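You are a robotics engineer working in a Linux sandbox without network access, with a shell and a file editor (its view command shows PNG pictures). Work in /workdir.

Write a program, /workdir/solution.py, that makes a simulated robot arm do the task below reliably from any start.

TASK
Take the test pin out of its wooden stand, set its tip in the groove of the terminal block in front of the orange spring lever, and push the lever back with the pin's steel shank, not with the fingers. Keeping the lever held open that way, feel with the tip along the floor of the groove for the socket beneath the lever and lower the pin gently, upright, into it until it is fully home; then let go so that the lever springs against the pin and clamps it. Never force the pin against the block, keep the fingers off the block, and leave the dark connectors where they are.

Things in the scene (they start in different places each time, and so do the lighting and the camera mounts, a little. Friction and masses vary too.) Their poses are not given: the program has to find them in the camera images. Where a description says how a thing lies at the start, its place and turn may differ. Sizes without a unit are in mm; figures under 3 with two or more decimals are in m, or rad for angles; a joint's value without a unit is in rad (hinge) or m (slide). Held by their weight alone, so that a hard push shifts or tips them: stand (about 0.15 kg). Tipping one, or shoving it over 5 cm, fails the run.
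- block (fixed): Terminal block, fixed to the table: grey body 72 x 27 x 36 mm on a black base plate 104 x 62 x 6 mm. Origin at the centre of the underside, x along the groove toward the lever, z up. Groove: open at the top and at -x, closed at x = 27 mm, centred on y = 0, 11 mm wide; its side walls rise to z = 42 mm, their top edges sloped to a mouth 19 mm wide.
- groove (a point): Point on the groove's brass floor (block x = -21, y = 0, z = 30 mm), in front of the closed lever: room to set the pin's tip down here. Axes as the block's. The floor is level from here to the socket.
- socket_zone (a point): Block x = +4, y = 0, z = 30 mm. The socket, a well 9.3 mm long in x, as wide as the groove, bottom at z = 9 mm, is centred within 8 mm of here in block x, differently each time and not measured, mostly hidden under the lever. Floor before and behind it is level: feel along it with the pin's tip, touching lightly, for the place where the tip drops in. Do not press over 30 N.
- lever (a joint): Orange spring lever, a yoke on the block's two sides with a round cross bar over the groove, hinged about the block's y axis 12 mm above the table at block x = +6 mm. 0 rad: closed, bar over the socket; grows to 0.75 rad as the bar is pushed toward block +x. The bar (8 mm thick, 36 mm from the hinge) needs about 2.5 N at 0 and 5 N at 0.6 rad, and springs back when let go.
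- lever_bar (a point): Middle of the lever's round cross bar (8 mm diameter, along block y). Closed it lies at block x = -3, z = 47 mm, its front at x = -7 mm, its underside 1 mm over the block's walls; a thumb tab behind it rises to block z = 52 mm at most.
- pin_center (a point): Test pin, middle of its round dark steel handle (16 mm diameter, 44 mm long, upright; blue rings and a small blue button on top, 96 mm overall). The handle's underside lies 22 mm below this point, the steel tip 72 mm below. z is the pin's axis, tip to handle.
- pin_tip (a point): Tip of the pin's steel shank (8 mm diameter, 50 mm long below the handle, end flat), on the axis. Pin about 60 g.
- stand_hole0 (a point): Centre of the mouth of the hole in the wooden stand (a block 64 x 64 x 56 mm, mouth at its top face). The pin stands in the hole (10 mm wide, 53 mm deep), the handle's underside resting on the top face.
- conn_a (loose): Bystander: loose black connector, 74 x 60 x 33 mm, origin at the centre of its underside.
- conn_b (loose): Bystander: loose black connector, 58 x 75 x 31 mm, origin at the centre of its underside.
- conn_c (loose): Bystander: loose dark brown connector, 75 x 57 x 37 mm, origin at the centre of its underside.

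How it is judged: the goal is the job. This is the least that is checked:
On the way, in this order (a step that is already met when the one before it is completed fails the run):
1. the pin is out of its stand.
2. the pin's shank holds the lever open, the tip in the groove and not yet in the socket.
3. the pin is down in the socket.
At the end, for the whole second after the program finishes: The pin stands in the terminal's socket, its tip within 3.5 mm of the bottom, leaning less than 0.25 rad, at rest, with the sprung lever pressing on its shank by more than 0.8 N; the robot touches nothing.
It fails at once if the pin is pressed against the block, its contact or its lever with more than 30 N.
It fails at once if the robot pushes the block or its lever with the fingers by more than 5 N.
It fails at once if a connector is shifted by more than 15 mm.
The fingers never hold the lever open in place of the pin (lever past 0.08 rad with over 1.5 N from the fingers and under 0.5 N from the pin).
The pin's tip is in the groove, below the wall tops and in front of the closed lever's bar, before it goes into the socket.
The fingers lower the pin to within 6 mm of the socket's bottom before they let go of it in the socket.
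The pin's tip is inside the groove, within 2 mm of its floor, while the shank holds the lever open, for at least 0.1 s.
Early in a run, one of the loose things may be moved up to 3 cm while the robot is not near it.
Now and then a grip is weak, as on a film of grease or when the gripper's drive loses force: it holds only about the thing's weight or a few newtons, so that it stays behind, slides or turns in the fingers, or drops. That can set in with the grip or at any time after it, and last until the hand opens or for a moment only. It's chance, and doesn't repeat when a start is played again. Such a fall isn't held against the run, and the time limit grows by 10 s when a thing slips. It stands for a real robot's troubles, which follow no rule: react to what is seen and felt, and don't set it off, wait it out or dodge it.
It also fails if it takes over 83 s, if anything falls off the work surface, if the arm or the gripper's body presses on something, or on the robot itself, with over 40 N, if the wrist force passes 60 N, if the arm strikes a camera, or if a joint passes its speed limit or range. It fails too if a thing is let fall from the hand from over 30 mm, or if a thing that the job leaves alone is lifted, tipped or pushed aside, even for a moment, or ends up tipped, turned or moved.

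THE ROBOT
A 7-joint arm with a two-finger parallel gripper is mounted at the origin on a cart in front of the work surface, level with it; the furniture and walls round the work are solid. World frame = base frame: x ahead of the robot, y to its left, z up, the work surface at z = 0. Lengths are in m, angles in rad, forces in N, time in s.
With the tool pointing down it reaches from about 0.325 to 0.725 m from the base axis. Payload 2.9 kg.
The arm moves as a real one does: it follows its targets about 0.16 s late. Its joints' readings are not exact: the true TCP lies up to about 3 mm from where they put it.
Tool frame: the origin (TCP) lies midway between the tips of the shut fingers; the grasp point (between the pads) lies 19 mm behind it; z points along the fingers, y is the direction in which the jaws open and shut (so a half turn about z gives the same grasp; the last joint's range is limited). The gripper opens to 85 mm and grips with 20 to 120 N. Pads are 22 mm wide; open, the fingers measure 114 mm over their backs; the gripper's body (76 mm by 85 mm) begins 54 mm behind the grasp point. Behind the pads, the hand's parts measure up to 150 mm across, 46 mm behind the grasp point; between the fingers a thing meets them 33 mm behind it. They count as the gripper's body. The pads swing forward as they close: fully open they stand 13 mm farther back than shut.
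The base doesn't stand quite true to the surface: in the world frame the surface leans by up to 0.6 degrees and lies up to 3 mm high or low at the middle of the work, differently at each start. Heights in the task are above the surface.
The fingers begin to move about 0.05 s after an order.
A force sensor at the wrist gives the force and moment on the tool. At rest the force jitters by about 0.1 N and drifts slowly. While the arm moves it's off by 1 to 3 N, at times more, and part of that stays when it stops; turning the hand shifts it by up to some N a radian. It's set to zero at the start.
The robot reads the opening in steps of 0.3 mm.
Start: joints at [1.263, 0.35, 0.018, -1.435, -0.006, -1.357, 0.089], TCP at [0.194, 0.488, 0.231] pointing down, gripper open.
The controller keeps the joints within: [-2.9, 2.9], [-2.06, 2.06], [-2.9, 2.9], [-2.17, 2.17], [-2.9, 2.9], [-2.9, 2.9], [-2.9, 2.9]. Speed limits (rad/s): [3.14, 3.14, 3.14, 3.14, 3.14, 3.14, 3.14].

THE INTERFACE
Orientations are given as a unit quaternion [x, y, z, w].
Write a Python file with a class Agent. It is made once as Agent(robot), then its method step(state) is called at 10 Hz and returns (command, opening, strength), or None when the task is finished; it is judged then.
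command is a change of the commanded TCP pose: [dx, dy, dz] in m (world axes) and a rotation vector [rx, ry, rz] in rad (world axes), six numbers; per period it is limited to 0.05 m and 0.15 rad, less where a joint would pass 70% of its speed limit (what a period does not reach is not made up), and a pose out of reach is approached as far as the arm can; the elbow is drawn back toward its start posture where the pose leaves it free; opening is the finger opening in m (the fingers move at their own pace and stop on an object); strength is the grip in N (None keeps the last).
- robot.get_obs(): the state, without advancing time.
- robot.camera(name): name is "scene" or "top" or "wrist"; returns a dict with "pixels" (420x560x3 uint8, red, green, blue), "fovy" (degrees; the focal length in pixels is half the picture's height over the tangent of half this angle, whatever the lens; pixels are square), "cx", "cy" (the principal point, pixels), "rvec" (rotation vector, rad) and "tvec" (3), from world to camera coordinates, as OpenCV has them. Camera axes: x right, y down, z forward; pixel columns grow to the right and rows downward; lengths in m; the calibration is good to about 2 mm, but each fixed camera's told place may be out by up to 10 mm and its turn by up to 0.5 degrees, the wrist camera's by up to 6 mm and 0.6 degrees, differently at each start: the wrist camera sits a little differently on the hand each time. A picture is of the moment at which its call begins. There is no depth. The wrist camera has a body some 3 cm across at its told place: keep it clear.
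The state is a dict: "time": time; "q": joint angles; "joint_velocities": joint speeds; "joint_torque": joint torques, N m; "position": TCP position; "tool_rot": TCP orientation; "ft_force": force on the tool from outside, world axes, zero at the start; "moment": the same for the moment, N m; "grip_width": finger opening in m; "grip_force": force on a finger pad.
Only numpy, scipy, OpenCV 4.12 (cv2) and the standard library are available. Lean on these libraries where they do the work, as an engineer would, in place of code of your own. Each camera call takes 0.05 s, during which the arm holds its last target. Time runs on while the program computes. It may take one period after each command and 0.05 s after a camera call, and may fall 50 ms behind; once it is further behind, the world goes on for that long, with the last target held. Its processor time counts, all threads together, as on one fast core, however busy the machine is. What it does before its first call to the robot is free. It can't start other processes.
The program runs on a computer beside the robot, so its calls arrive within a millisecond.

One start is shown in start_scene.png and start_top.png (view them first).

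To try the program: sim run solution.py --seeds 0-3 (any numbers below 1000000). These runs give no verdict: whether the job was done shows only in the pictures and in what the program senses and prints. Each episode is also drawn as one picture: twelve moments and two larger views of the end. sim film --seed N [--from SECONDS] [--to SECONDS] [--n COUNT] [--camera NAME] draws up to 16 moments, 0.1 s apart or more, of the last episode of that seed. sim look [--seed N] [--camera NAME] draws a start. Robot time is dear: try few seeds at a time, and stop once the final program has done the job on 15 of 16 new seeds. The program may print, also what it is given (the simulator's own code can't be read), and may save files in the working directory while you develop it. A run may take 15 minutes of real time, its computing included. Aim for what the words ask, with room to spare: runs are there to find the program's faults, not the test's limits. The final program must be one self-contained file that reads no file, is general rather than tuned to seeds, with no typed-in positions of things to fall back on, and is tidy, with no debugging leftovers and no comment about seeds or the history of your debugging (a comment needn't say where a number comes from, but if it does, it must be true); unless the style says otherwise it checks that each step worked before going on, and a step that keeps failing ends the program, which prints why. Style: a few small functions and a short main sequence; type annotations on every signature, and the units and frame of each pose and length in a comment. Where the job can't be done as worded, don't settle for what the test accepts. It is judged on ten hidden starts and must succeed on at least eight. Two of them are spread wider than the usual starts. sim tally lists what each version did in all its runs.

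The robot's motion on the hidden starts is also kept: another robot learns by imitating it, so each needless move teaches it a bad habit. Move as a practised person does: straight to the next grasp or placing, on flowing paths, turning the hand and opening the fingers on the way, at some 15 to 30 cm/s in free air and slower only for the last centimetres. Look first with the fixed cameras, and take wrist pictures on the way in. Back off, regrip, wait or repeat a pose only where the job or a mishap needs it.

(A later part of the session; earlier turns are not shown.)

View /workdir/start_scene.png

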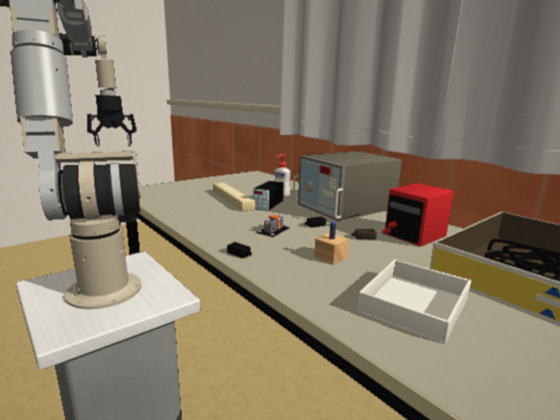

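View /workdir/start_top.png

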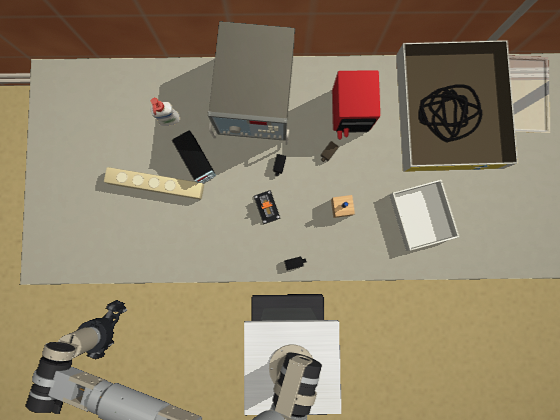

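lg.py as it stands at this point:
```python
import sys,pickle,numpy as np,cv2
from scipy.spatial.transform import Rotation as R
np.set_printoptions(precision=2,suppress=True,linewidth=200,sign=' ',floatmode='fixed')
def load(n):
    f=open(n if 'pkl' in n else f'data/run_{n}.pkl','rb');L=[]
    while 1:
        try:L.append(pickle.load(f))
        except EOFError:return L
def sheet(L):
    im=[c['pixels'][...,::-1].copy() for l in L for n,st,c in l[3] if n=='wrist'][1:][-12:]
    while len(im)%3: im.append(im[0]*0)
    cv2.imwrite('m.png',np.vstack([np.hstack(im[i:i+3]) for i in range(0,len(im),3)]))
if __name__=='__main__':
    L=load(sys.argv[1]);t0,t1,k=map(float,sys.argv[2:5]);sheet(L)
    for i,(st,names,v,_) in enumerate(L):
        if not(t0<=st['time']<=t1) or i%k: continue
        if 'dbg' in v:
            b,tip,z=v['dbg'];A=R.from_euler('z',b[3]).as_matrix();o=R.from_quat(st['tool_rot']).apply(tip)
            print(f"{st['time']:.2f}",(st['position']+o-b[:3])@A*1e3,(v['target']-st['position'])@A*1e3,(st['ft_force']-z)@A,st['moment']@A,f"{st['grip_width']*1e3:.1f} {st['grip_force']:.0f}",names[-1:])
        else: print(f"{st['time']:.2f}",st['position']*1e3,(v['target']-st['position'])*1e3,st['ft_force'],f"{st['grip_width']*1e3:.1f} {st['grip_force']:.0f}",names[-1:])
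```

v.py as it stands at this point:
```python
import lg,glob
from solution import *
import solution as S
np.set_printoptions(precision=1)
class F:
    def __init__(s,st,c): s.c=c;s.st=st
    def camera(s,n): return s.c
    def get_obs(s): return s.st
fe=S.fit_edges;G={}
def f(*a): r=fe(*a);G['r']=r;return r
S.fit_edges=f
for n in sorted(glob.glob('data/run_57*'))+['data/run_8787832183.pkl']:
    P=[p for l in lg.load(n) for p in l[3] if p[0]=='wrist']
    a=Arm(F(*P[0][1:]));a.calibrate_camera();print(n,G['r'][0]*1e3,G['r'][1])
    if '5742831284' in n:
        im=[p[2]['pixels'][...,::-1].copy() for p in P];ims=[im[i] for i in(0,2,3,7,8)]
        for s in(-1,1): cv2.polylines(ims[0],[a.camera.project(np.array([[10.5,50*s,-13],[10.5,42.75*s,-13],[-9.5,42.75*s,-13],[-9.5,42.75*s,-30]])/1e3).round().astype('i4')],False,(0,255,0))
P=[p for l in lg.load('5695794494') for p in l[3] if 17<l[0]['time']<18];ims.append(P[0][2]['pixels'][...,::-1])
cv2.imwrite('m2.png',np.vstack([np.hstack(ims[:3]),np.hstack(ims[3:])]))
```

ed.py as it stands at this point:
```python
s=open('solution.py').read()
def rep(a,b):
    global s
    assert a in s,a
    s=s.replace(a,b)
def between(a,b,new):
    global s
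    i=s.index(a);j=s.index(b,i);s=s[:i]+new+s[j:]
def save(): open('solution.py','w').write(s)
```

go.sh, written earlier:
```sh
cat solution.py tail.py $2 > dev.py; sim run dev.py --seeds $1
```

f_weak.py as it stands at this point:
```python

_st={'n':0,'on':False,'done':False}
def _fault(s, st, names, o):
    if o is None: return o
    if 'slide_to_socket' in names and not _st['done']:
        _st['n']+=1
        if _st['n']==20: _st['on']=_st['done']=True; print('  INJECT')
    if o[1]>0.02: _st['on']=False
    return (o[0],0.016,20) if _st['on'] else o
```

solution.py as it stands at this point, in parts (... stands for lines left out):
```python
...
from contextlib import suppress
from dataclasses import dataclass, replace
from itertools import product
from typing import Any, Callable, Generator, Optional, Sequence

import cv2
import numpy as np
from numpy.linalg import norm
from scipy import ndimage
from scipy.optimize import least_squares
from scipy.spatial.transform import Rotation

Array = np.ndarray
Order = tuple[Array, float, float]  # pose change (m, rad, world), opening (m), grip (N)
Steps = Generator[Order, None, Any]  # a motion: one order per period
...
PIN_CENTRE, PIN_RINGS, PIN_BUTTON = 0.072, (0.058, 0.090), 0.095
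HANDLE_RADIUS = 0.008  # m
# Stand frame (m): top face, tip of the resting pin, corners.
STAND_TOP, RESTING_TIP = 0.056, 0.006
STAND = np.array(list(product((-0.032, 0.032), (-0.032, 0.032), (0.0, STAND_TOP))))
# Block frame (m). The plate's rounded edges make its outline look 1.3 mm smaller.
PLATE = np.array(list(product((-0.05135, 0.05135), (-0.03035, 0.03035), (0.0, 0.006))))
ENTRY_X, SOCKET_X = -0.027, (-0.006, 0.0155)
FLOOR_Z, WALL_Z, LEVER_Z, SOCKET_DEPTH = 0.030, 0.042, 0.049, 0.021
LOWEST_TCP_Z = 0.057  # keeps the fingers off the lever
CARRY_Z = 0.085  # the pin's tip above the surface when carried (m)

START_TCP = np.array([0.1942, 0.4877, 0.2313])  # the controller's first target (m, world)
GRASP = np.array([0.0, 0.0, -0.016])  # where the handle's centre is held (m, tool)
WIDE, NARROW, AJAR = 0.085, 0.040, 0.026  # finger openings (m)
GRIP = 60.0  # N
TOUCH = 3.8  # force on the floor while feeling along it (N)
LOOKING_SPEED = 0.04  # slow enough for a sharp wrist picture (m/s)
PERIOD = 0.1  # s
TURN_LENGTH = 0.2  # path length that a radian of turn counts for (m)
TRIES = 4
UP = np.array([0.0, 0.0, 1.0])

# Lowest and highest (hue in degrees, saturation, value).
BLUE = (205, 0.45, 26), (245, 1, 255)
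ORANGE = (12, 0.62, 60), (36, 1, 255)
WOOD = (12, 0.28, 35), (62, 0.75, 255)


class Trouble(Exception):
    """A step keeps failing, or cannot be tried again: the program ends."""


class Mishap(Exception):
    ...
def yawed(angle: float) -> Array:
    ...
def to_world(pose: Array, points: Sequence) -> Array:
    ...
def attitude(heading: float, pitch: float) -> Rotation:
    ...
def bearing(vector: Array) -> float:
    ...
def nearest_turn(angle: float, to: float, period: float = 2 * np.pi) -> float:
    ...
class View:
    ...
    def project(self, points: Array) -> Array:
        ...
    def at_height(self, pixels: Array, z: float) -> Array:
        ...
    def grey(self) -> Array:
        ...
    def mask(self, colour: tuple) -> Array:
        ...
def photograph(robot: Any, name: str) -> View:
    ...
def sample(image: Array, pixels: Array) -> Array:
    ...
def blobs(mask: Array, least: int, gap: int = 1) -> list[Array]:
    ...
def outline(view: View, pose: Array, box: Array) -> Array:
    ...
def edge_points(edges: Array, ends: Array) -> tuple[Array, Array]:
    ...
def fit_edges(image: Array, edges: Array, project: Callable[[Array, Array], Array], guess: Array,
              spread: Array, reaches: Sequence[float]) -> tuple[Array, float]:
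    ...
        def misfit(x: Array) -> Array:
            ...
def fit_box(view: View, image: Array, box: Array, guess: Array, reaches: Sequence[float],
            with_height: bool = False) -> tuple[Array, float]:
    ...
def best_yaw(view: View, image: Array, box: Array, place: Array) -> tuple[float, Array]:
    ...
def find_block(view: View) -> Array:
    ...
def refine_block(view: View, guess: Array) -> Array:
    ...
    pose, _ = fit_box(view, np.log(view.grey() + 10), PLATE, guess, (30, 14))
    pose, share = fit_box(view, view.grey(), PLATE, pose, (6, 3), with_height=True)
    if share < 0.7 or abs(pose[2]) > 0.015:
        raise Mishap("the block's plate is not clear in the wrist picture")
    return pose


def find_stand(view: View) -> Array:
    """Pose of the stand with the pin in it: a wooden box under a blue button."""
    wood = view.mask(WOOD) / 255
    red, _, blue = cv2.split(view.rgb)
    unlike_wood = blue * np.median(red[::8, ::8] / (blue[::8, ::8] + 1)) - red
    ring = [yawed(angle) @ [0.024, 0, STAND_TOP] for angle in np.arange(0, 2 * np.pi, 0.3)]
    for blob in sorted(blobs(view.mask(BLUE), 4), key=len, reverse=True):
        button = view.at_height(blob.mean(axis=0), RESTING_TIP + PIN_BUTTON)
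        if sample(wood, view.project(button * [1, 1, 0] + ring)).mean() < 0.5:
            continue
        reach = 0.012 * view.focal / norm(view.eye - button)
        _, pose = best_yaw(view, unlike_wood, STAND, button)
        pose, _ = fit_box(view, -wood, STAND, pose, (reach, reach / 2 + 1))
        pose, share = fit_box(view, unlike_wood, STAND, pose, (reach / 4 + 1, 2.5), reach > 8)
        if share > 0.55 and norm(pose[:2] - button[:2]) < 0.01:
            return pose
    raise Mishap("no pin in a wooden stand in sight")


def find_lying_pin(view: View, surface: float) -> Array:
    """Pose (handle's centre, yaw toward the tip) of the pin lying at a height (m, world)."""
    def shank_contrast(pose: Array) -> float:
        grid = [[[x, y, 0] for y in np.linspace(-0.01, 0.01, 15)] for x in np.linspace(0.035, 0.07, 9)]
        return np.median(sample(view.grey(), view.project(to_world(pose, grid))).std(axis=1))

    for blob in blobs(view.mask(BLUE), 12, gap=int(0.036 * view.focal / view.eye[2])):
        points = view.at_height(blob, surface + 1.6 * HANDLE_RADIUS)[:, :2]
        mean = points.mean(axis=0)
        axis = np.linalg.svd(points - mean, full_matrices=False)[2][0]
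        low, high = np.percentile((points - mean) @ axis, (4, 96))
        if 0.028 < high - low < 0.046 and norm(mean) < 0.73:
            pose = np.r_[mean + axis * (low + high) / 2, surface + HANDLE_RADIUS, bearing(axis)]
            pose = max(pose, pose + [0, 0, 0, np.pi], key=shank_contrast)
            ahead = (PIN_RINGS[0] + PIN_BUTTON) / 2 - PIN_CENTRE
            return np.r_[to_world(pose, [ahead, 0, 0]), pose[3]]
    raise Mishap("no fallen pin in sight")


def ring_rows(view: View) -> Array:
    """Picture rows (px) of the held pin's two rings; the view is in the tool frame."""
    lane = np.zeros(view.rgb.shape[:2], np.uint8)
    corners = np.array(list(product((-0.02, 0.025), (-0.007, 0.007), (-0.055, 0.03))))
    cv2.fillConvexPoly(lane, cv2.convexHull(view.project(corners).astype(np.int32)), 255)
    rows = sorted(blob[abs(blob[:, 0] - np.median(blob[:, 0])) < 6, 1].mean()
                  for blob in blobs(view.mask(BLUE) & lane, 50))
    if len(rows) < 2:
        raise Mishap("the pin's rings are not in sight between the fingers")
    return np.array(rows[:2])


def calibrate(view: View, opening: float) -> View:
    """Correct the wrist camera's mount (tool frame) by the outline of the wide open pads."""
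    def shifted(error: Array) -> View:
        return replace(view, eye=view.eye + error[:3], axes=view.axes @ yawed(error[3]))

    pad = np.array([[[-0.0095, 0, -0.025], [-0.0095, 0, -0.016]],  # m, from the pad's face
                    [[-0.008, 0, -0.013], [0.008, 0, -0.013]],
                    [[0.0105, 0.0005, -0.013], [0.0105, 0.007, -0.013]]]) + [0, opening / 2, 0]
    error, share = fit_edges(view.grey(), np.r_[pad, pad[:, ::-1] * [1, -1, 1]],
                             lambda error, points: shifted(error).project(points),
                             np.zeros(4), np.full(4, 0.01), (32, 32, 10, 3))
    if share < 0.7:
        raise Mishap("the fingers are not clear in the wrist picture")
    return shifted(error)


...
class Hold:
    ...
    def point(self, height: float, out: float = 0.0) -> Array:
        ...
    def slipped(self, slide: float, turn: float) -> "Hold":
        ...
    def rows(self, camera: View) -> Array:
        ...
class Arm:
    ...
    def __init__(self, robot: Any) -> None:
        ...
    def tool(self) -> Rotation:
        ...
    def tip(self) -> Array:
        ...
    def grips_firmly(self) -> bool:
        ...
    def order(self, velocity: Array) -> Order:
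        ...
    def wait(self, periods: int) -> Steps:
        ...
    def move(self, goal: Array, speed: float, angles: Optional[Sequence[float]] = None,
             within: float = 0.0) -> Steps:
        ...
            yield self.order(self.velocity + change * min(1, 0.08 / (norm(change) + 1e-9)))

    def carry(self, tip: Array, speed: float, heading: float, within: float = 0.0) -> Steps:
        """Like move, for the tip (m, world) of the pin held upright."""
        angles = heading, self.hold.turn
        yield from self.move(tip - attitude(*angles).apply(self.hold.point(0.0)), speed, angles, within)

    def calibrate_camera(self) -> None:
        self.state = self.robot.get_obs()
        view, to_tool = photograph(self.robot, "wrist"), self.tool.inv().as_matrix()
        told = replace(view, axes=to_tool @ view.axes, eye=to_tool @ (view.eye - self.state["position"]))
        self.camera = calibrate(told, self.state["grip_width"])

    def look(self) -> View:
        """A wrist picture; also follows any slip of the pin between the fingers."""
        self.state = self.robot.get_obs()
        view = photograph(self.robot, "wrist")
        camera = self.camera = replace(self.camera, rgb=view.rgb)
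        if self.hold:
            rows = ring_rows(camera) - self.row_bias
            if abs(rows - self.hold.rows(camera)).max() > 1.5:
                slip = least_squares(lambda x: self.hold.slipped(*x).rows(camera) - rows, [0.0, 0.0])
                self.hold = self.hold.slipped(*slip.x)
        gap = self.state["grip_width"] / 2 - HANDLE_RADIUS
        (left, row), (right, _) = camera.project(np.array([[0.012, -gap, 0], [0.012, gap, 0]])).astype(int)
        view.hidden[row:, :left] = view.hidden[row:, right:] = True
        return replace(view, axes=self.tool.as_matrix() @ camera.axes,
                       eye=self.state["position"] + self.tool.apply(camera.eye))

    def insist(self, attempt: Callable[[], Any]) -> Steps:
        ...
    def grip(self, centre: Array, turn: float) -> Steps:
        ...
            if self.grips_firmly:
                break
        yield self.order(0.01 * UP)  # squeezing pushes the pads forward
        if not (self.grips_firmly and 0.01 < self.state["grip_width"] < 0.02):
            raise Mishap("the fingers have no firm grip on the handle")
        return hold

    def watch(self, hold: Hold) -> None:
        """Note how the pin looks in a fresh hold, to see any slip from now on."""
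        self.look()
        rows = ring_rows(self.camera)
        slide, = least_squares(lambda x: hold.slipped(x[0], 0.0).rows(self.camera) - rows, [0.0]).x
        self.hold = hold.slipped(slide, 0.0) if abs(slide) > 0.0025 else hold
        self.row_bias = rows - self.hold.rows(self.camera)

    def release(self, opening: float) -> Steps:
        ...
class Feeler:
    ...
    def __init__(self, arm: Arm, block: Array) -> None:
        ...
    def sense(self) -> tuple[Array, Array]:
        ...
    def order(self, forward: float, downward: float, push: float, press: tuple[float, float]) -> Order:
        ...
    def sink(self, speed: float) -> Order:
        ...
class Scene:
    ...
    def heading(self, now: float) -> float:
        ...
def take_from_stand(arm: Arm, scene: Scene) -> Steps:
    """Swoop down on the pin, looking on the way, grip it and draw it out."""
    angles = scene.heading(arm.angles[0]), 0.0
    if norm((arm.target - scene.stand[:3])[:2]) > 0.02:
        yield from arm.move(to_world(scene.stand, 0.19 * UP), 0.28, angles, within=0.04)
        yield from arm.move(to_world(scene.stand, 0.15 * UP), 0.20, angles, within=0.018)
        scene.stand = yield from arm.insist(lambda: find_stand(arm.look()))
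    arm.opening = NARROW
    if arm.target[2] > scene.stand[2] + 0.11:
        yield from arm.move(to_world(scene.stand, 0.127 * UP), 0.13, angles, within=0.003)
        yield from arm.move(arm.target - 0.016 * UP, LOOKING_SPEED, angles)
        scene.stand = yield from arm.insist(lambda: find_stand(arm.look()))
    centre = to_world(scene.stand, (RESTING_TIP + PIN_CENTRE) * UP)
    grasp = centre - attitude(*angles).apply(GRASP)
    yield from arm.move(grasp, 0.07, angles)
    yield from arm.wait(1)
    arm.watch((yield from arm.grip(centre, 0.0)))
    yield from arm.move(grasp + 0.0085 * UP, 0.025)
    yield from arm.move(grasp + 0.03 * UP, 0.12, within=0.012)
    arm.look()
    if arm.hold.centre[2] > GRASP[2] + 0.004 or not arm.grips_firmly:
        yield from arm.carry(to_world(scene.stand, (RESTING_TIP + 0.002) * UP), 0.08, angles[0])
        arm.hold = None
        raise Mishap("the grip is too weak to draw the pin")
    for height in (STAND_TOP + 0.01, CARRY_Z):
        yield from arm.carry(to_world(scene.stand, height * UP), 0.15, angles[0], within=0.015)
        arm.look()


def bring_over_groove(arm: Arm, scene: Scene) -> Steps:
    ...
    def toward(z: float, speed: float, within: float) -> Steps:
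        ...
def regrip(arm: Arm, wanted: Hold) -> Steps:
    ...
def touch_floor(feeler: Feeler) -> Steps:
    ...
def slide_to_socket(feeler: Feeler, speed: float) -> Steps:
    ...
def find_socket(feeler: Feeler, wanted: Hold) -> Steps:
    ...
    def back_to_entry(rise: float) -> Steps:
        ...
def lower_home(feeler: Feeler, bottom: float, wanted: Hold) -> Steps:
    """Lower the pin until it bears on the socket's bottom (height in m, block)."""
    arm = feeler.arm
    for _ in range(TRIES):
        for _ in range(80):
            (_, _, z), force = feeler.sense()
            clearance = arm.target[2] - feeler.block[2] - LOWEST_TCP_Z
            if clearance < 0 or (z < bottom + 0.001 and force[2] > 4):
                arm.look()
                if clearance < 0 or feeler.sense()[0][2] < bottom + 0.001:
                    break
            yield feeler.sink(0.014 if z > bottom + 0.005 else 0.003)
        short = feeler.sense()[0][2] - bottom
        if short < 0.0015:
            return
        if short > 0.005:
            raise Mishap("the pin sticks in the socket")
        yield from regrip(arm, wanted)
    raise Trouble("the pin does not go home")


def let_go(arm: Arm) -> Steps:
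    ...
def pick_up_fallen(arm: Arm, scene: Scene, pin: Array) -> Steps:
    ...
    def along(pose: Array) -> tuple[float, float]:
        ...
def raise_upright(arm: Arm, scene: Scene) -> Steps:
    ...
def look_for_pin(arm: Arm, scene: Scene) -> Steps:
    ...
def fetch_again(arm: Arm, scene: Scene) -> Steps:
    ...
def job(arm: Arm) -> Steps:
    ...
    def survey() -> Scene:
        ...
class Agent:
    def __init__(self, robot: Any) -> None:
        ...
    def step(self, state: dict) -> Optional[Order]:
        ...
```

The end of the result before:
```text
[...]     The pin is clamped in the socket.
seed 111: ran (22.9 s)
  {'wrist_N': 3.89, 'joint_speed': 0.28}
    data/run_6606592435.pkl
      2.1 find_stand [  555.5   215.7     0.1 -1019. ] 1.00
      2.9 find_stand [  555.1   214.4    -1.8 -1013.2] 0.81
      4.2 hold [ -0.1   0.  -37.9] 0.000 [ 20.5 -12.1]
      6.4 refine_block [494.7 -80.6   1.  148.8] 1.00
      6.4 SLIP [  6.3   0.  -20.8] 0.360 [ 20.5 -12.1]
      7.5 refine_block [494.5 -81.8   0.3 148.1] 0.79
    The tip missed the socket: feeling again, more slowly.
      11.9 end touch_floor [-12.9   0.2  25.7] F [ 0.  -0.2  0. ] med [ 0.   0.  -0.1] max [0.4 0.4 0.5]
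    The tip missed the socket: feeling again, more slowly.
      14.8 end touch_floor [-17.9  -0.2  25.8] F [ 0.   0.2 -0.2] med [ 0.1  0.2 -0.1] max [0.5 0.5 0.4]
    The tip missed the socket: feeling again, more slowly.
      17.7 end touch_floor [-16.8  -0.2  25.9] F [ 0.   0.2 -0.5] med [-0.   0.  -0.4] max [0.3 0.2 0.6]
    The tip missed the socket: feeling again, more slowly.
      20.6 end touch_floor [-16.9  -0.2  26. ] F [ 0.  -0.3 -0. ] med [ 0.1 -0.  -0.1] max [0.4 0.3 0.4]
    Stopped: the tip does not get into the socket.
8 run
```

```bash
cd /workdir; cat > v.py <<'E'
import lg,glob
from solution import *
T=[];M=[]
for n in('6566566470','6606592435','6588704102'):
    P=[p for l in lg.load(n) for p in l[3] if p[0]=='wrist']
    for i in(3,5,7):
        rgb=P[i][2]['pixels'][235:410,195:285];hsv=cv2.cvtColor(rgb.astype('f4'),cv2.COLOR_RGB2HSV)
        T.append((255*(rgb[...,::-1]/255)**.6).astype('u1'));M.append(cv2.cvtColor(cv2.inRange(hsv,*BLUE),cv2.COLOR_GRAY2BGR))
        b=cv2.blur(rgb.astype('f4'),(5,1));d=b[...,2]-b[...,0];k=np.unravel_index(d[:70].argmax(),d[:70].shape);print(b[k].round(),b[k[0]+15,k[1]].round(),[len(x) for x in blobs(cv2.inRange(hsv,*BLUE),8)])
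cv2.imwrite('m.png',cv2.resize(np.vstack([np.hstack(T),np.hstack(M)]),None,fx=2,fy=2))
P=[p for n in('6588299923','6606592435') for p in [p for l in lg.load(n) for p in l[3] if p[0]=='wrist'][1:3]]
cv2.imwrite('m2.png',np.vstack([np.hstack([p[2]['pixels'][...,::-1] for p in P[i:i+2]]) for i in(0,2)]))
E
python3 v.py
```

View /workdir/m.png

View /workdir/m2.png

```text
[ 50.00  56.00  88.00] [ 47.00  38.00  37.00] [346, 1119]
[ 50.00  54.00  88.00] [ 47.00  40.00  39.00] [354, 1113]
[ 42.00  57.00  95.00] [ 42.00  41.00  43.00] [106, 381, 1132]
[ 43.00  47.00  74.00] [ 40.00  35.00  31.00] [333, 1096]
[ 42.00  44.00  72.00] [ 41.00  36.00  32.00] [341, 1097]
[ 35.00  52.00  91.00] [ 46.00  43.00  42.00] [141, 337, 1067]
[ 21.00  44.00  90.00] [ 33.00  34.00  33.00] [252, 408, 1150]
[ 17.00  40.00  85.00] [ 28.00  29.00  30.00] [240, 408, 1147]
[ 19.00  46.00  93.00] [ 31.00  33.00  35.00] [242, 406, 1143]
```

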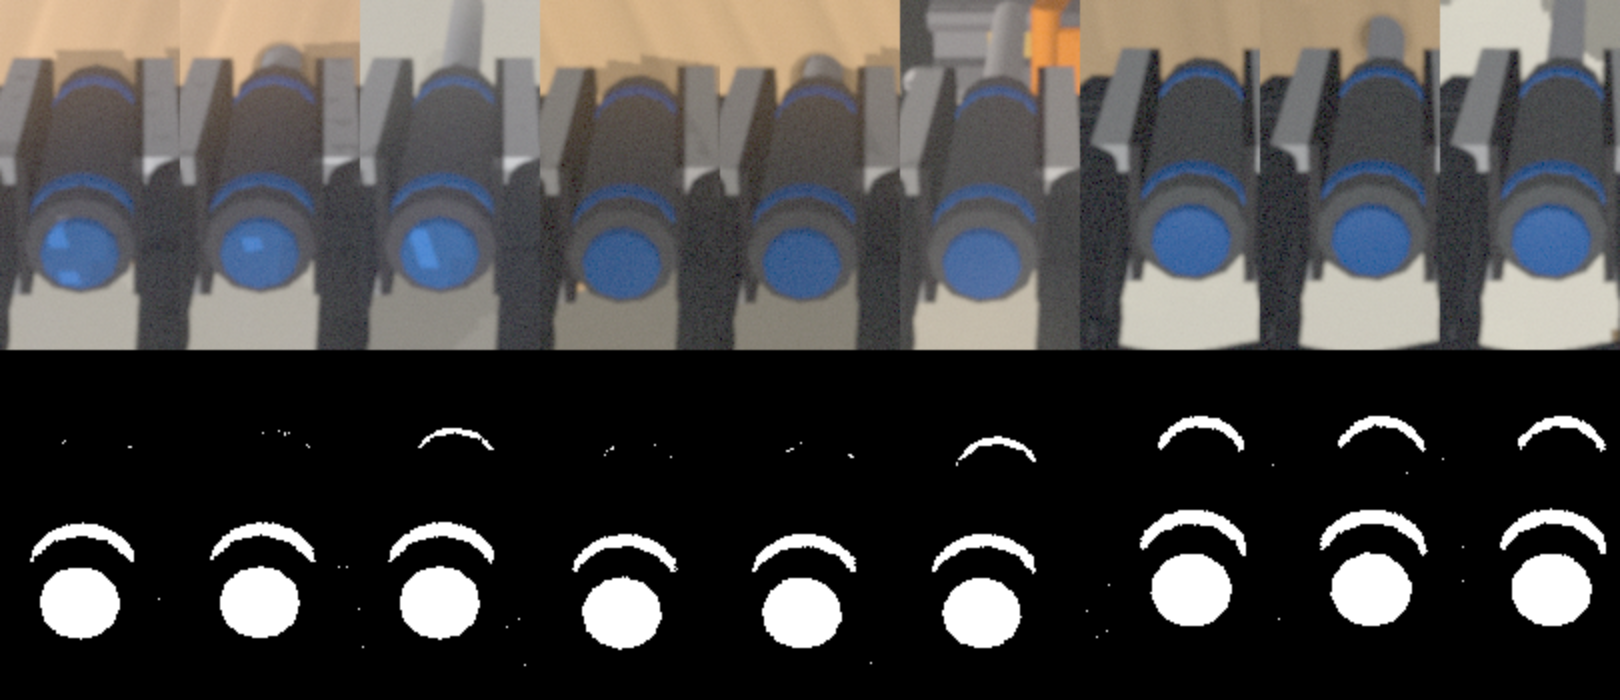

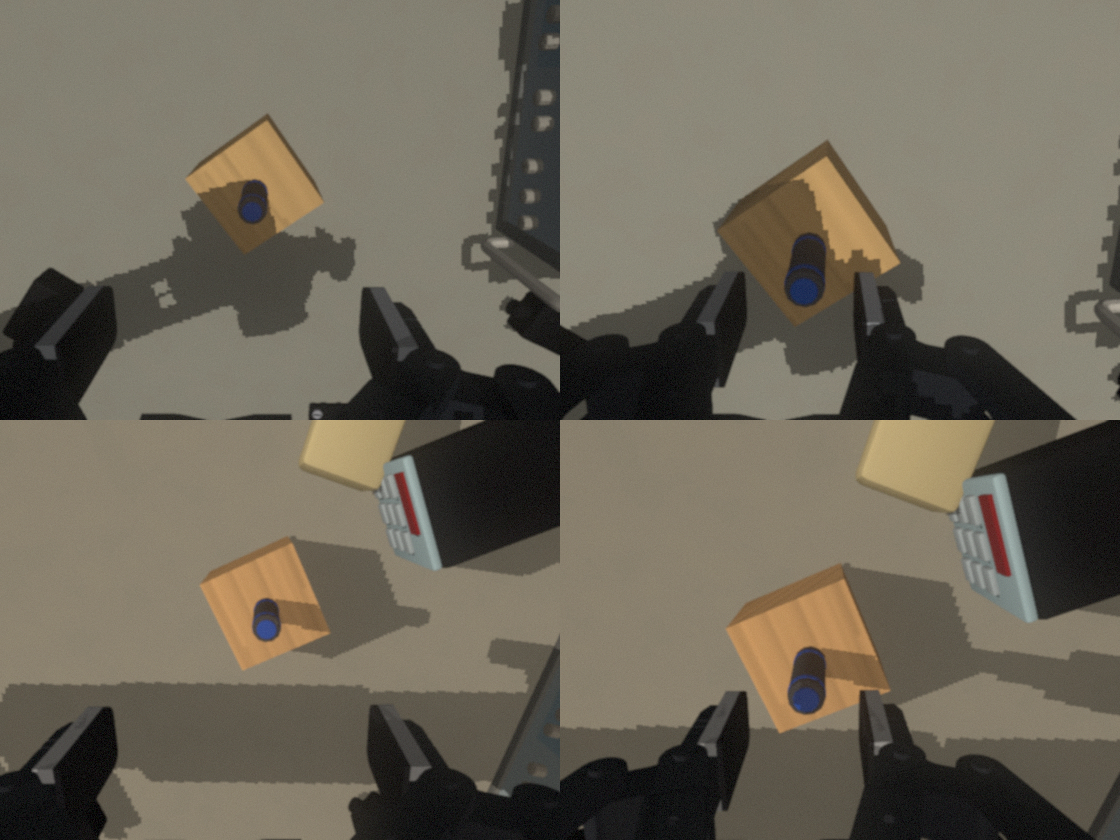

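```bash
cd /workdir; mkdir -p tops; for s in $(seq 200 259); do f=$(sim look --seed $s --camera top | cut -d' ' -f2); mv $f tops/$s.png; done
python3 - <<'E'
from ed import *
between("def ring_rows","def calibrate",'''def ring_rows(view: View, turn: float) -> Array:
    """Picture rows (px) of the held pin's two rings: the narrow blue peaks along its handle.
    The view is in the tool frame; `turn` is roughly the pin's turn in the hand."""
    line = Rotation.from_euler("y", turn).apply([[HANDLE_RADIUS, 0, z] for z in (0.045, -0.035)])
    start, end = view.project(line + GRASP)
    path = np.linspace(start, end, int(4 * (end[1] - start[1])))
    strip = path[:, None] + np.c_[np.arange(-5, 6), np.zeros(11)]
    blueness = ndimage.gaussian_filter1d(sample(view.rgb[..., 2] - view.rgb[..., 0], strip).mean(axis=1), 4)
    peaks, _ = signal.find_peaks(blueness, height=8, prominence=14, wlen=80)
    if len(peaks) < 2 or not 28 < path[peaks[1], 1] - path[peaks[0], 1] < 100:
        raise Mishap("the pin's rings are not in sight between the fingers")
    return path[peaks[:2], 1]


''')
rep("from scipy import ndimage","from scipy import ndimage, signal")
rep("ring_rows(camera)","ring_rows(camera, self.hold.turn)");rep("ring_rows(self.camera)","ring_rows(self.camera, hold.turn)")
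rep("BLUE = (205, 0.45, 26), (245, 1, 255)","BLUE = (205, 0.33, 40), (260, 1, 255)")
save()
E
cat > reg.py <<'E'
import lg,glob,pickle,time
from solution import *
import solution as S
np.set_printoptions(precision=1)
class F:
    def __init__(s,st,c): s.c=c;s.st=st
    def camera(s,n): return s.c
    def get_obs(s): return s.st
def runs():
  for n in sorted(glob.glob('data/run_??????????.pkl')):
    L=lg.load(n);P=[(p,l) for l in L for p in l[3] if p[0]=='wrist']
    a=Arm(F(*P[0][0][1:]));a.calibrate_camera();yield n,L,P,a
if __name__=='__main__':
 for n,L,P,a in runs():
    o=[];z=[]
    for i,(p,l) in enumerate(P[1:]):
        a.robot=F(*p[1:]);v=a.look()
        if i<2:
            p0=find_stand(v);r,g,b=cv2.split(v.rgb);u=b*np.median(r/(b+1))-r;c=u/(r+b+10)
            p1,s1=fit_box(v,c,STAND,p0*[1,1,0,1],(12,6,3),True);p2,s2=fit_box(v,u,STAND,p1,(2.4,),True);z.append(f"{p0[2]*1e3:5.1f} {p1[2]*1e3:5.1f} {p2[2]*1e3:5.1f} ({s1:.2f} {s2:.2f})")
        if .01<p[1]['grip_width']<.02:
            try: r=ring_rows(a.camera,.44 if abs(l[2]['angles'][1])>.43 else 0)
            except Mishap: r=np.zeros(2)
            if not o or abs(r-o[-1]).max()>.9:o.append(r)
    print(n[9:19],*z,*o)
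E
python3 reg.py
cat > tops.py <<'E'
from reg import *
c=pickle.load(open('data/start_34ef4.pkl','rb'))['top'];print(abs(c['pixels'].astype(int)-cv2.imread('pics/look_1.png')[...,::-1]).mean())
B=[];St=[];T=[]
for f in sorted(glob.glob('tops/*')):
    im=cv2.imread(f);c['pixels']=im[...,::-1].copy();v=photograph(F(0,c),'')
    try:
        b=find_block(v);s=find_stand(v);B.append(b);St.append(s)
        for p in(b,s):
            u=v.project(p[:3]+.04*UP).round().astype(int);T.append(im[u[1]-20:u[1]+20,u[0]-20:u[0]+20])
    except Mishap as e: print(f,e)
B=np.array(B);St=np.array(St);print(B.min(0)*1e3,B.max(0)*1e3,St.min(0)*1e3,St.max(0)*1e3,norm((B-St)[:,:2],axis=1).min())
T+=[T[0]*0]*(120-len(T));cv2.imwrite('m.png',cv2.resize(np.vstack([np.hstack(T[i:i+12]) for i in range(0,120,12)]),None,fx=2.5,fy=2.5))
E
python3 tops.py
```

View /workdir/m.png

```text
4878064973   1.0   0.6   1.0 (1.00 0.98)   0.8   0.4   0.8 (0.99 0.99) [ 279.5  331.1] [ 278.7  329.9] [ 277.2  328.1]
4913642657   0.5  -0.1   0.5 (1.00 0.94)   1.0   0.4   0.8 (0.99 0.94) [ 283.8  334.8] [ 232.5  298.9]
4913643201  -3.8  -4.1  -3.8 (1.00 0.94)  -4.0  -4.1  -4.1 (1.00 0.99) [ 279.2  328.8] [ 274.0  353.7] [ 273.0  352.6]
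5695794494   0.5  -0.1   0.5 (1.00 0.94)   1.0   0.4   0.8 (0.99 0.94) [ 283.8  334.8] [ 251.6  324.9] [ 251.8  323.9]
5742828472  -4.4  -4.5  -4.3 (0.99 0.99)  -4.8  -4.9  -4.8 (1.00 1.00) [ 280.8  329.5] [ 277.3  324.2]
5742831284  -5.8  -6.8  -6.0 (0.93 0.89)  -5.2  -5.6  -5.3 (0.93 0.95) [ 287.6  339.3]
5742845379  -3.4  -2.7  -3.3 (0.99 0.99)  -4.2  -4.3  -4.2 (1.00 0.99) [ 262.7  306.3]
5742857631  -3.2  -3.6  -3.2 (1.00 0.99)  -3.7  -4.1  -3.6 (0.99 0.98) [ 277.7  327.4] [ 272.5  319.1]
6566564744  -2.4  -2.7  -2.5 (0.99 0.98)  -3.3  -3.5  -3.3 (1.00 0.99) [ 272.1  319.7]
6566564904  -0.7  -1.3  -0.7 (0.97 0.99)   0.1  -0.2   0.0 (0.93 0.97) [ 271.4  319.6]
6566566470  -2.7  -2.6  -2.7 (0.99 0.98)  -3.1  -3.1  -3.1 (1.00 0.97) [ 275.2  325.1] [ 263.2  315.6] [ 280.4  364.6] [ 279.7  363.1] [ 279.7  365.1] [ 279.7  363.6]
6566569058  -1.6  -1.5  -1.6 (0.98 0.98)  -1.9  -1.8  -1.9 (0.99 0.99) [ 283.2  334.3]
6588299923 -11.5   0.3   0.8 (1.00 0.93)   0.7   0.3   0.7 (1.00 0.94) [ 279.6  328.2]
6588704102   1.7   2.0   1.8 (0.98 0.82)   1.4   0.9   1.4 (1.00 0.98) [ 270.6  318.5] [ 264.1  308.8]
6590642650  -0.6  -0.2  -0.6 (1.00 0.99)  -1.3  -1.0  -1.3 (1.00 0.98) [ 286.0  338.4]
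6606592435   0.1   0.6   0.1 (1.00 0.99)  -1.9  -1.3  -1.7 (1.00 0.94) [ 280.3  330.2]
8692332433  -4.9  -4.8  -4.9 (0.98 0.99)  -5.2  -5.4  -5.3 (0.99 0.99) [ 275.3  324.5]
8692332464  -0.6   0.6  -0.6 (0.99 1.00)  -1.2  -0.7  -1.1 (1.00 0.99) [ 285.2  335.6] [ 267.6  312.5] [ 284.9  335.1]
8692421864   0.1  -0.3   0.2 (0.94 0.95)  -0.1  -0.7  -0.0 (0.96 0.99) [ 265.9  309.7] [ 261.6  303.0]
8692445954  -1.0  -1.1  -0.9 (0.95 0.94)  -2.0  -2.0  -2.0 (0.99 0.94) [ 260.2  304.9]
8787771165  -2.5  -3.6  -2.6 (0.96 0.96)  -2.8  -3.4  -2.7 (0.99 0.96) [ 274.8  324.2] [ 270.0  316.7] [ 273.1  322.2]
8787781073   0.1  -0.3   0.2 (0.94 0.95)  -0.1  -0.7  -0.0 (0.96 0.99) [ 265.9  310.0]
8787815382  -1.0  -1.1  -0.9 (0.95 0.94)  -2.0  -2.0  -2.0 (0.99 0.94) [ 260.2  305.2]
8787832183   1.0   0.6   1.0 (1.00 0.98)   0.8   0.4   0.8 (0.99 0.99) [ 279.5  331.1]
0.0
tops/219.png no orange lever in sight
tops/239.png no pin in a wooden stand in sight
[ 424.6 -264.8   -0.0 -482.8] [ 717.6  300.5    0.0  501.8] [  440.2  -234.5    -0.0 -1548.7] [  664.8   284.4     0.0  1556.0] 0.2357951542679873
```

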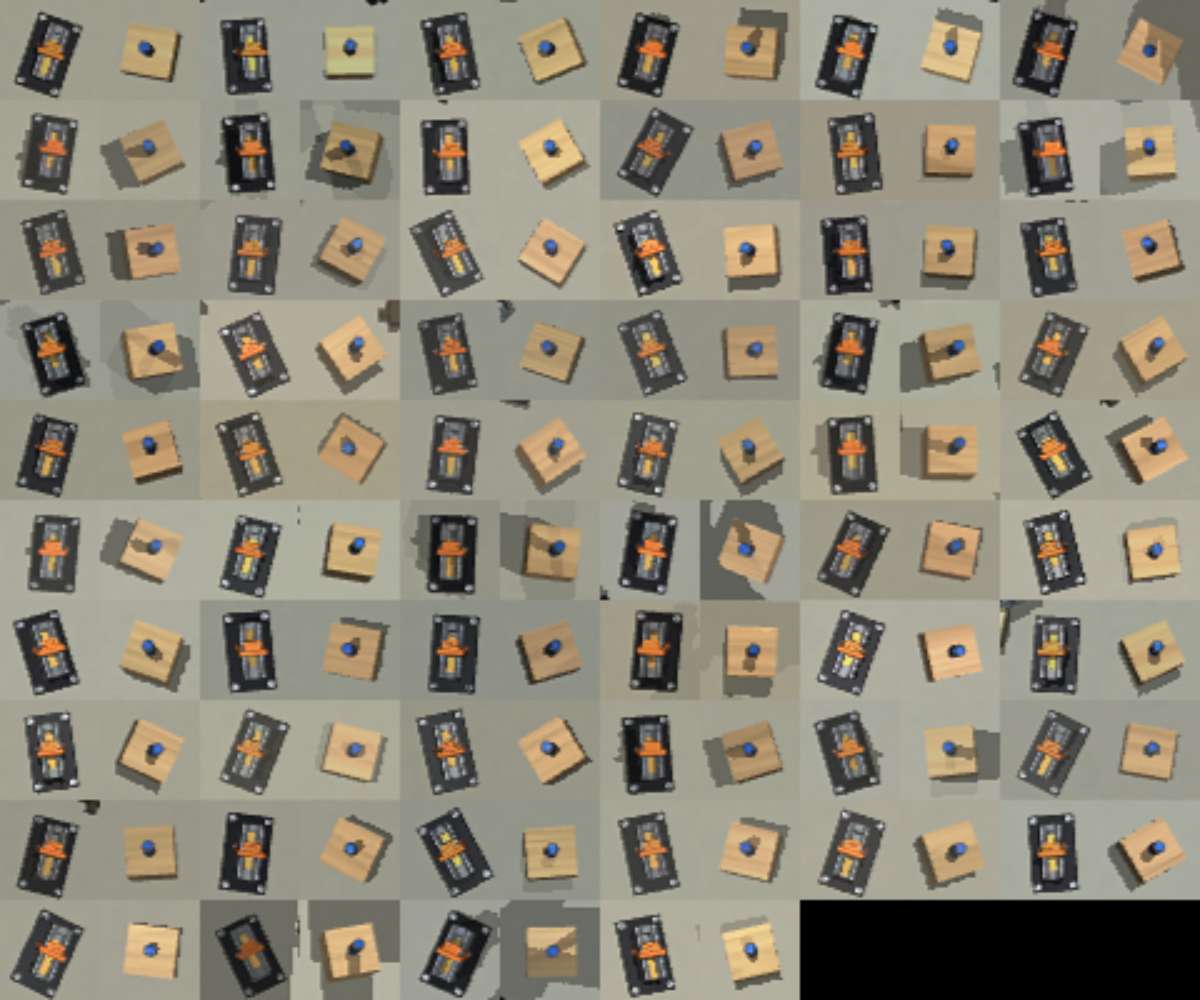

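```bash
cd /workdir; python3 -c "
import cv2,numpy as np
cv2.imwrite('m.png',cv2.resize(np.hstack([cv2.imread(f'tops/{s}.png')[120:280,180:400] for s in(219,239)]),None,fx=3.6,fy=3.6,interpolation=cv2.INTER_CUBIC))"
mkdir -p wr; for s in $(seq 260 339); do f=$(sim look --seed $s --camera top | cut -d' ' -f2); mv $f tops/$s.png; done;  for s in $(seq 200 249); do f=$(sim look --seed $s --camera wrist | cut -d' ' -f2); mv $f wr/$s.png; done; ls tops wr | wc -l
```

View /workdir/m.png

```text
193
```

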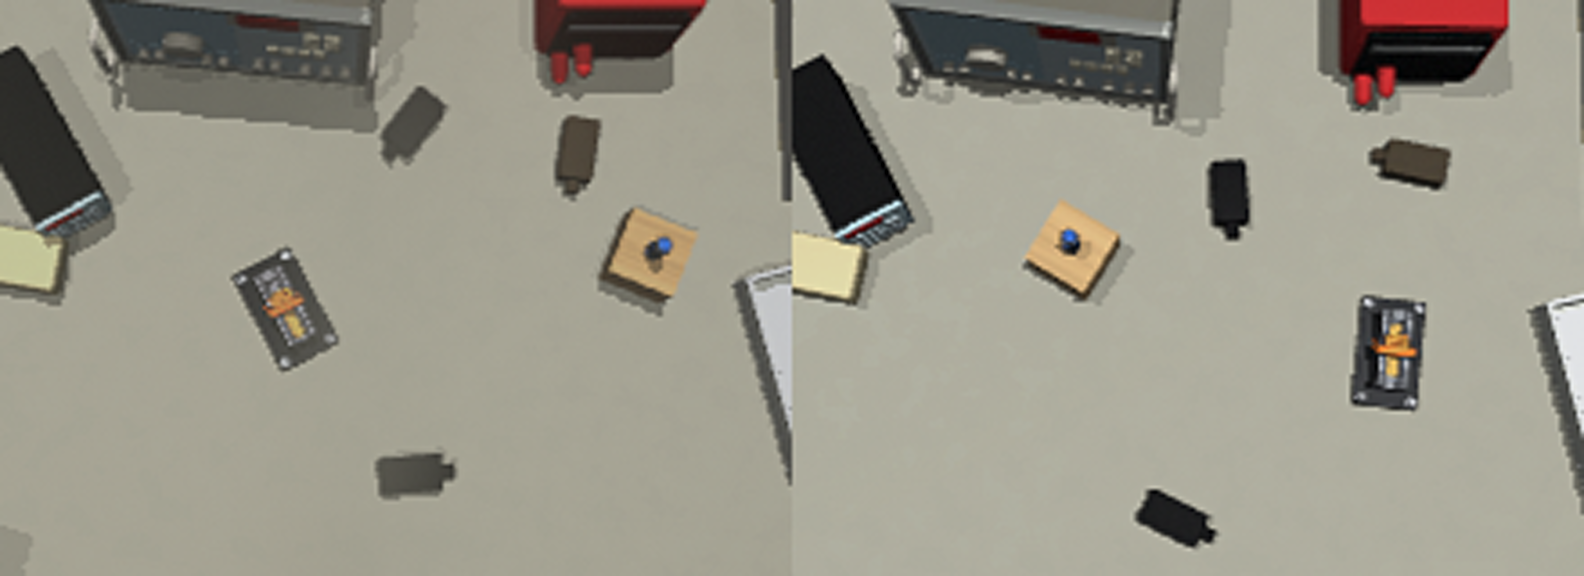

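```bash
cd /workdir; python3 - <<'E'
from ed import *
rep("ORANGE = (12, 0.62, 60), (36, 1, 255)","ORANGE = (10, 0.42, 80), (36, 1, 255)")
rep("WOOD = (12, 0.28, 35), (62, 0.75, 255)","WOOD = (12, 0.22, 35), (68, 0.8, 255)")
between("def find_stand","def find_lying_pin",'''def find_stand(view: View) -> Array:
    """Pose of the stand with the pin in it: a wooden box under a blue button."""
    wood = view.mask(WOOD) / 255
    red, _, blue = cv2.split(view.rgb)
    coolness = blue * np.median(red[::8, ::8] / (blue[::8, ::8] + 1)) - red  # low on wood
    tint = coolness / (red + blue + 10)  # the same, regardless of shading
    ring = [yawed(angle) @ [0.024, 0, STAND_TOP] for angle in np.arange(0, 2 * np.pi, 0.3)]
    for blob in sorted(blobs(view.mask(BLUE), 4), key=len, reverse=True):
        button = view.at_height(blob.mean(axis=0), RESTING_TIP + PIN_BUTTON)
        if norm(button) > 0.85 or sample(wood, view.project(button * [1, 1, 0] + ring)).mean() < 0.5:
            continue
        reach = 0.012 * view.focal / norm(view.eye - button)
        close_up = reach > 8
        _, pose = best_yaw(view, tint, STAND, button)
        pose, _ = fit_box(view, tint, STAND, pose, (reach, reach / 2 + 1))
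        pose, share = fit_box(view, tint, STAND, pose, (reach / 4 + 1, 3), close_up)
        if share > 0.6 and norm(pose[:2] - button[:2]) < 0.01 and abs(pose[2]) < 0.012:
            return fit_box(view, coolness, STAND, pose, (2.4,), True)[0] if close_up else pose
    raise Mishap("no pin in a wooden stand in sight")


''')
# the rings correct the height of a fresh hold only where it was not measured
rep('''    def watch(self, hold: Hold) -> None:
        """Note how the pin looks in a fresh hold, to see any slip from now on."""''','''    def watch(self, hold: Hold) -> None:
        """Check a fresh hold against the rings, and note them to see any slip from now on."""''')
save()
E
sed -i 's/^T+=.*//' tops.py; cat >> tops.py <<'E'
d=pickle.load(open('data/start_34ef4.pkl','rb'));c=d['wrist'];E=[]
fe=S.fit_edges
def f(*a): r=fe(*a);E.append(np.r_[r[0]*1e3,r[1]*100]);return r
S.fit_edges=f
for n in sorted(glob.glob('wr/*')):
    c['pixels']=cv2.imread(n)[...,::-1].copy()
    try: Arm(F(d['st'],c)).calibrate_camera()
    except Mishap: print(n,E[-1])
E=np.array(E);print(E.mean(0),E.min(0),E.max(0))
E
python3 tops.py; python3 reg.py | cut -c1-72
```

```text
0.0
[ 395.5 -264.8   -0.0 -511.7] [ 717.6  300.4    0.0  506.4] [  420.4  -286.1    -0.0 -1567.8] [  697.1   314.1     0.0  1557.0] 0.23372909072251605
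[ 2.6 -0.6  0.3 -0.0 99.9] [ -3.1  -4.7  -5.3 -10.5  95.9] [   7.7    3.9    4.5    9.8  100.0]
4878064973   1.0   0.6   1.0 (1.00 0.98)   0.8   0.4   0.8 (0.99 0.99) [
4913642657   0.5  -0.1   0.5 (0.99 0.94)   0.8   0.4   0.8 (0.99 0.96) [
4913643201  -3.8  -4.1  -3.8 (1.00 0.94)  -4.0  -4.1  -4.0 (1.00 0.99) [
5695794494   0.5  -0.1   0.5 (0.99 0.94)   0.8   0.4   0.8 (0.99 0.96) [
5742828472  -4.3  -4.5  -4.3 (0.99 0.99)  -4.8  -4.9  -4.8 (1.00 1.00) [
5742831284  -6.0  -6.8  -6.0 (0.93 0.89)  -5.4  -5.6  -5.3 (0.93 0.95) [
5742845379  -3.3  -2.7  -3.3 (0.99 0.99)  -4.2  -4.3  -4.2 (1.00 1.00) [
5742857631  -3.2  -3.6  -3.2 (0.99 0.99)  -3.6  -4.1  -3.6 (0.99 0.98) [
6566564744  -2.5  -2.7  -2.5 (0.98 0.98)  -3.3  -3.5  -3.3 (1.00 0.99) [
6566564904  -0.7  -1.3  -0.7 (0.96 0.99)   0.1  -0.2   0.0 (0.93 0.97) [
6566566470  -2.7  -2.6  -2.7 (0.99 0.98)  -3.1  -3.1  -3.1 (1.00 0.97) [
6566569058  -1.5  -1.5  -1.6 (0.98 0.98)  -1.9  -1.9  -1.9 (0.99 0.99) [
6588299923   0.8   0.3   0.8 (1.00 0.94)   0.7   0.3   0.7 (1.00 0.93) [
6588704102   1.9   2.0   1.8 (0.98 0.84)   1.4   0.9   1.4 (1.00 0.98) [
6590642650  -0.6  -0.2  -0.6 (1.00 0.99)  -1.3  -1.0  -1.3 (1.00 0.98) [
6606592435   0.1   0.6   0.1 (1.00 1.00)  -1.8  -1.3  -1.7 (1.00 0.94) [
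8692332433  -4.9  -4.8  -4.9 (0.98 0.98)  -5.3  -5.4  -5.3 (0.99 0.99) [
8692332464  -0.6   0.6  -0.6 (0.99 1.00)  -1.2  -0.7  -1.2 (1.00 1.00) [
8692421864   0.2  -0.3   0.2 (0.95 0.94)   0.0  -0.7  -0.0 (0.96 0.99) [
8692445954  -0.9  -1.0  -0.9 (0.95 0.94)  -2.0  -2.0  -2.0 (0.99 0.94) [
8787771165  -2.5  -3.6  -2.6 (0.96 0.96)  -2.8  -3.3  -2.8 (0.99 0.98) [
8787781073   0.2  -0.3   0.2 (0.95 0.94)   0.0  -0.7  -0.0 (0.96 0.99) [
8787815382  -0.9  -1.0  -0.9 (0.95 0.94)  -2.0  -2.0  -2.0 (0.99 0.94) [
8787832183   1.0   0.6   1.0 (1.00 0.98)   0.8   0.4   0.8 (0.99 0.99) [
```

```bash
cd /workdir; python3 - <<'E'
from ed import *
rep('''            arm.look()
            yield from regrip(arm, wanted)
        yield from arm.move(arm.target + 0.005''','''            arm.look()
            if norm(feeler.sense()[0][1:] - [0, FLOOR_Z]) > 0.004:
                raise Mishap("the pin slipped and does not stand in the groove")
            yield from regrip(arm, wanted)
        yield from arm.move(arm.target + 0.005''')
rep("LOWEST_TCP_Z = 0.057  # keeps the fingers off the lever","LOWEST_TCP = 0.0465  # above the socket's bottom; keeps the fingers off the lever")
rep("feeler.block[2] - LOWEST_TCP_Z","feeler.block[2] - bottom - LOWEST_TCP")
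save()
E
sed "s/slide_to_socket/lower_home/;s/==20/==2/" f_weak.py > f_sock.py
sh go.sh 111 f_sock.py | tee out.txt | grep -v -e find_ -e refine_; n=$(grep -o 'data/run.*pkl' out.txt); python3 lg.py $n 1.3 7.6 2 | cut -c1-32 | paste - - -;  python3 lg.py $n 14 30 4 | cut -c1-125
```

```text
seed 111: ran (21.5 s)
  peaks (forces smoothed over 0.04 s; joint_speed as a share of its limit): {'wrist_N': 9.04, 'joint_speed': 0.28}
  printed:
    data/run_7325410741.pkl
      4.2 hold [ -0.1  -0.  -15.6] 0.000 [2.6 3.8]
      10.8 end touch_floor [-15.1  -0.1  28.6] F [-0.8  0.2  2.1] med [-0.4  0.1 -0.1] max [0.8 0.8 2.1]
      16.6 end slide_to_socket [11.4  0.3 26.9] F [-5.5  0.2  0.6] med [-4.9  0.2  3.8] max [6.4 1.  8.3]
      INJECT
      19.2 end lower_home [12.3 -1.5  7.3] F [-6.9  0.4  4.5] med [-7.   0.1  1.5] max [7.8 0.5 4.5]
    The pin is clamped in the socket.
seed 111 drawn, picture: /workdir/pics/film_36_111.png
1 run
1.30 [ 387.27  335.34  212.76] [	1.50 [ 430.29  302.26  208.01] [	1.70 [ 474.95  267.55  203.55] [
1.90 [ 516.34  235.39  198.16] [	2.10 [ 548.66  204.77  182.16] [	2.35 [ 563.92  200.50  155.51] [
2.55 [ 559.18  210.21  134.59] [	2.75 [ 554.91  219.27  123.23] [	3.00 [ 556.57  214.07  113.35] [
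3.20 [ 556.64  212.96  101.74] [	3.40 [ 555.95  213.85   87.97] [	3.60 [ 555.40  214.59   74.04] [
3.80 [ 554.93  214.60   62.85] [	4.00 [ 555.13  214.46   60.44] [	4.20 [ 555.26  214.50   60.53] [
4.45 [ 555.21  214.44   60.47] [	4.65 [ 552.28  213.27   62.86] [	4.90 [ 553.47  213.70   86.54] [
5.15 [ 554.47  214.25  117.32] [	5.40 [ 553.37  211.88  143.82] [	5.60 [ 547.28  186.24  157.72] [
5.80 [ 534.60  138.48  157.85] [	6.00 [ 520.99   88.61  155.32] [	6.20 [ 507.02   38.61  152.31] [
6.40 [493.04 -11.40 149.27] [-18	6.60 [479.66 -59.92 146.41] [-13	6.85 [468.99 -91.92 140.85] [ -3
7.05 [465.84 -96.20 131.39] [  2	7.25 [467.65 -86.42 123.00] [  0	7.45 [468.79 -79.62 114.53] [-0.
14.15 [  2.53   0.21  28.49] [ 1.21 -0.20  0.02] [-4.84  0.29  3.32] [-0.05  1.05 -0.01] 14.6 59 ['slide_to_socket']
14.55 [  4.25   0.17  28.47] [ 1.28 -0.17  0.05] [-5.01  0.28  3.81] [ 0.03  1.13 -0.02] 14.6 59 ['slide_to_socket']
14.95 [  5.80   0.17  28.42] [ 1.50 -0.15  0.12] [-5.39  0.56  3.97] [ 0.04  1.30 -0.02] 14.6 59 ['slide_to_socket']
15.35 [  7.26   0.13  28.39] [ 1.80 -0.12  0.19] [-6.00  0.39  4.09] [ 0.06  1.38 -0.04] 14.6 59 ['slide_to_socket']
15.75 [  8.78   0.12  28.24] [ 2.05 -0.10  0.32] [-6.14  0.21  3.71] [ 0.03  1.45 -0.02] 14.6 59 ['slide_to_socket']
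16.15 [ 10.58   0.23  27.76] [ 0.96 -0.20 -0.34] [-5.31 -0.07  0.31] [-0.11  1.13 -0.01] 14.6 59 ['slide_to_socket']
16.55 [ 10.92   0.34  27.11] [ 0.53 -0.31 -1.07] [-5.56  0.12  0.49] [ 0.02  1.14 -0.02] 14.6 59 ['slide_to_socket']
17.00 [12.87 -0.37 25.27] [-1.42  0.34 -4.82] [-6.45  0.09  1.31] [ 0.00  1.33 -0.02] 16.0 8 ['lower_home']
17.40 [13.04 -1.24 20.56] [-2.14  1.17 -5.72] [-7.59  0.10  1.40] [ 0.00  1.63 -0.03] 16.0 10 ['lower_home']
17.80 [12.74 -1.39 14.99] [-2.27  1.29 -5.75] [-7.37  0.13  1.82] [-0.02  1.57 -0.03] 16.0 9 ['lower_home']
18.20 [12.50 -1.40 10.16] [-2.44  1.29 -3.22] [-7.11  0.03  1.43] [-0.00  1.47 -0.02] 16.0 8 ['lower_home']
18.60 [12.35 -1.41  8.74] [-2.60  1.29 -3.00] [-6.61  0.11  1.65] [-0.00  1.39 -0.02] 16.0 7 ['lower_home']
19.00 [12.29 -1.42  7.59] [-2.79  1.29 -3.04] [-6.35 -0.01  1.54] [-0.02  1.33 -0.02] 16.0 7 ['lower_home']
19.45 [14.78 -0.45  6.50] [-5.04  0.29 -2.25] [-0.32  0.11  0.32] [ 0.02  0.01  0.01] 36.8 0 ['wait']
19.85 [  5.29   1.19  16.65] [ 3.28 -1.04 38.01] [-0.97  0.21 -0.62] [-0.01 -0.00  0.00] 40.1 0 ['move']
```

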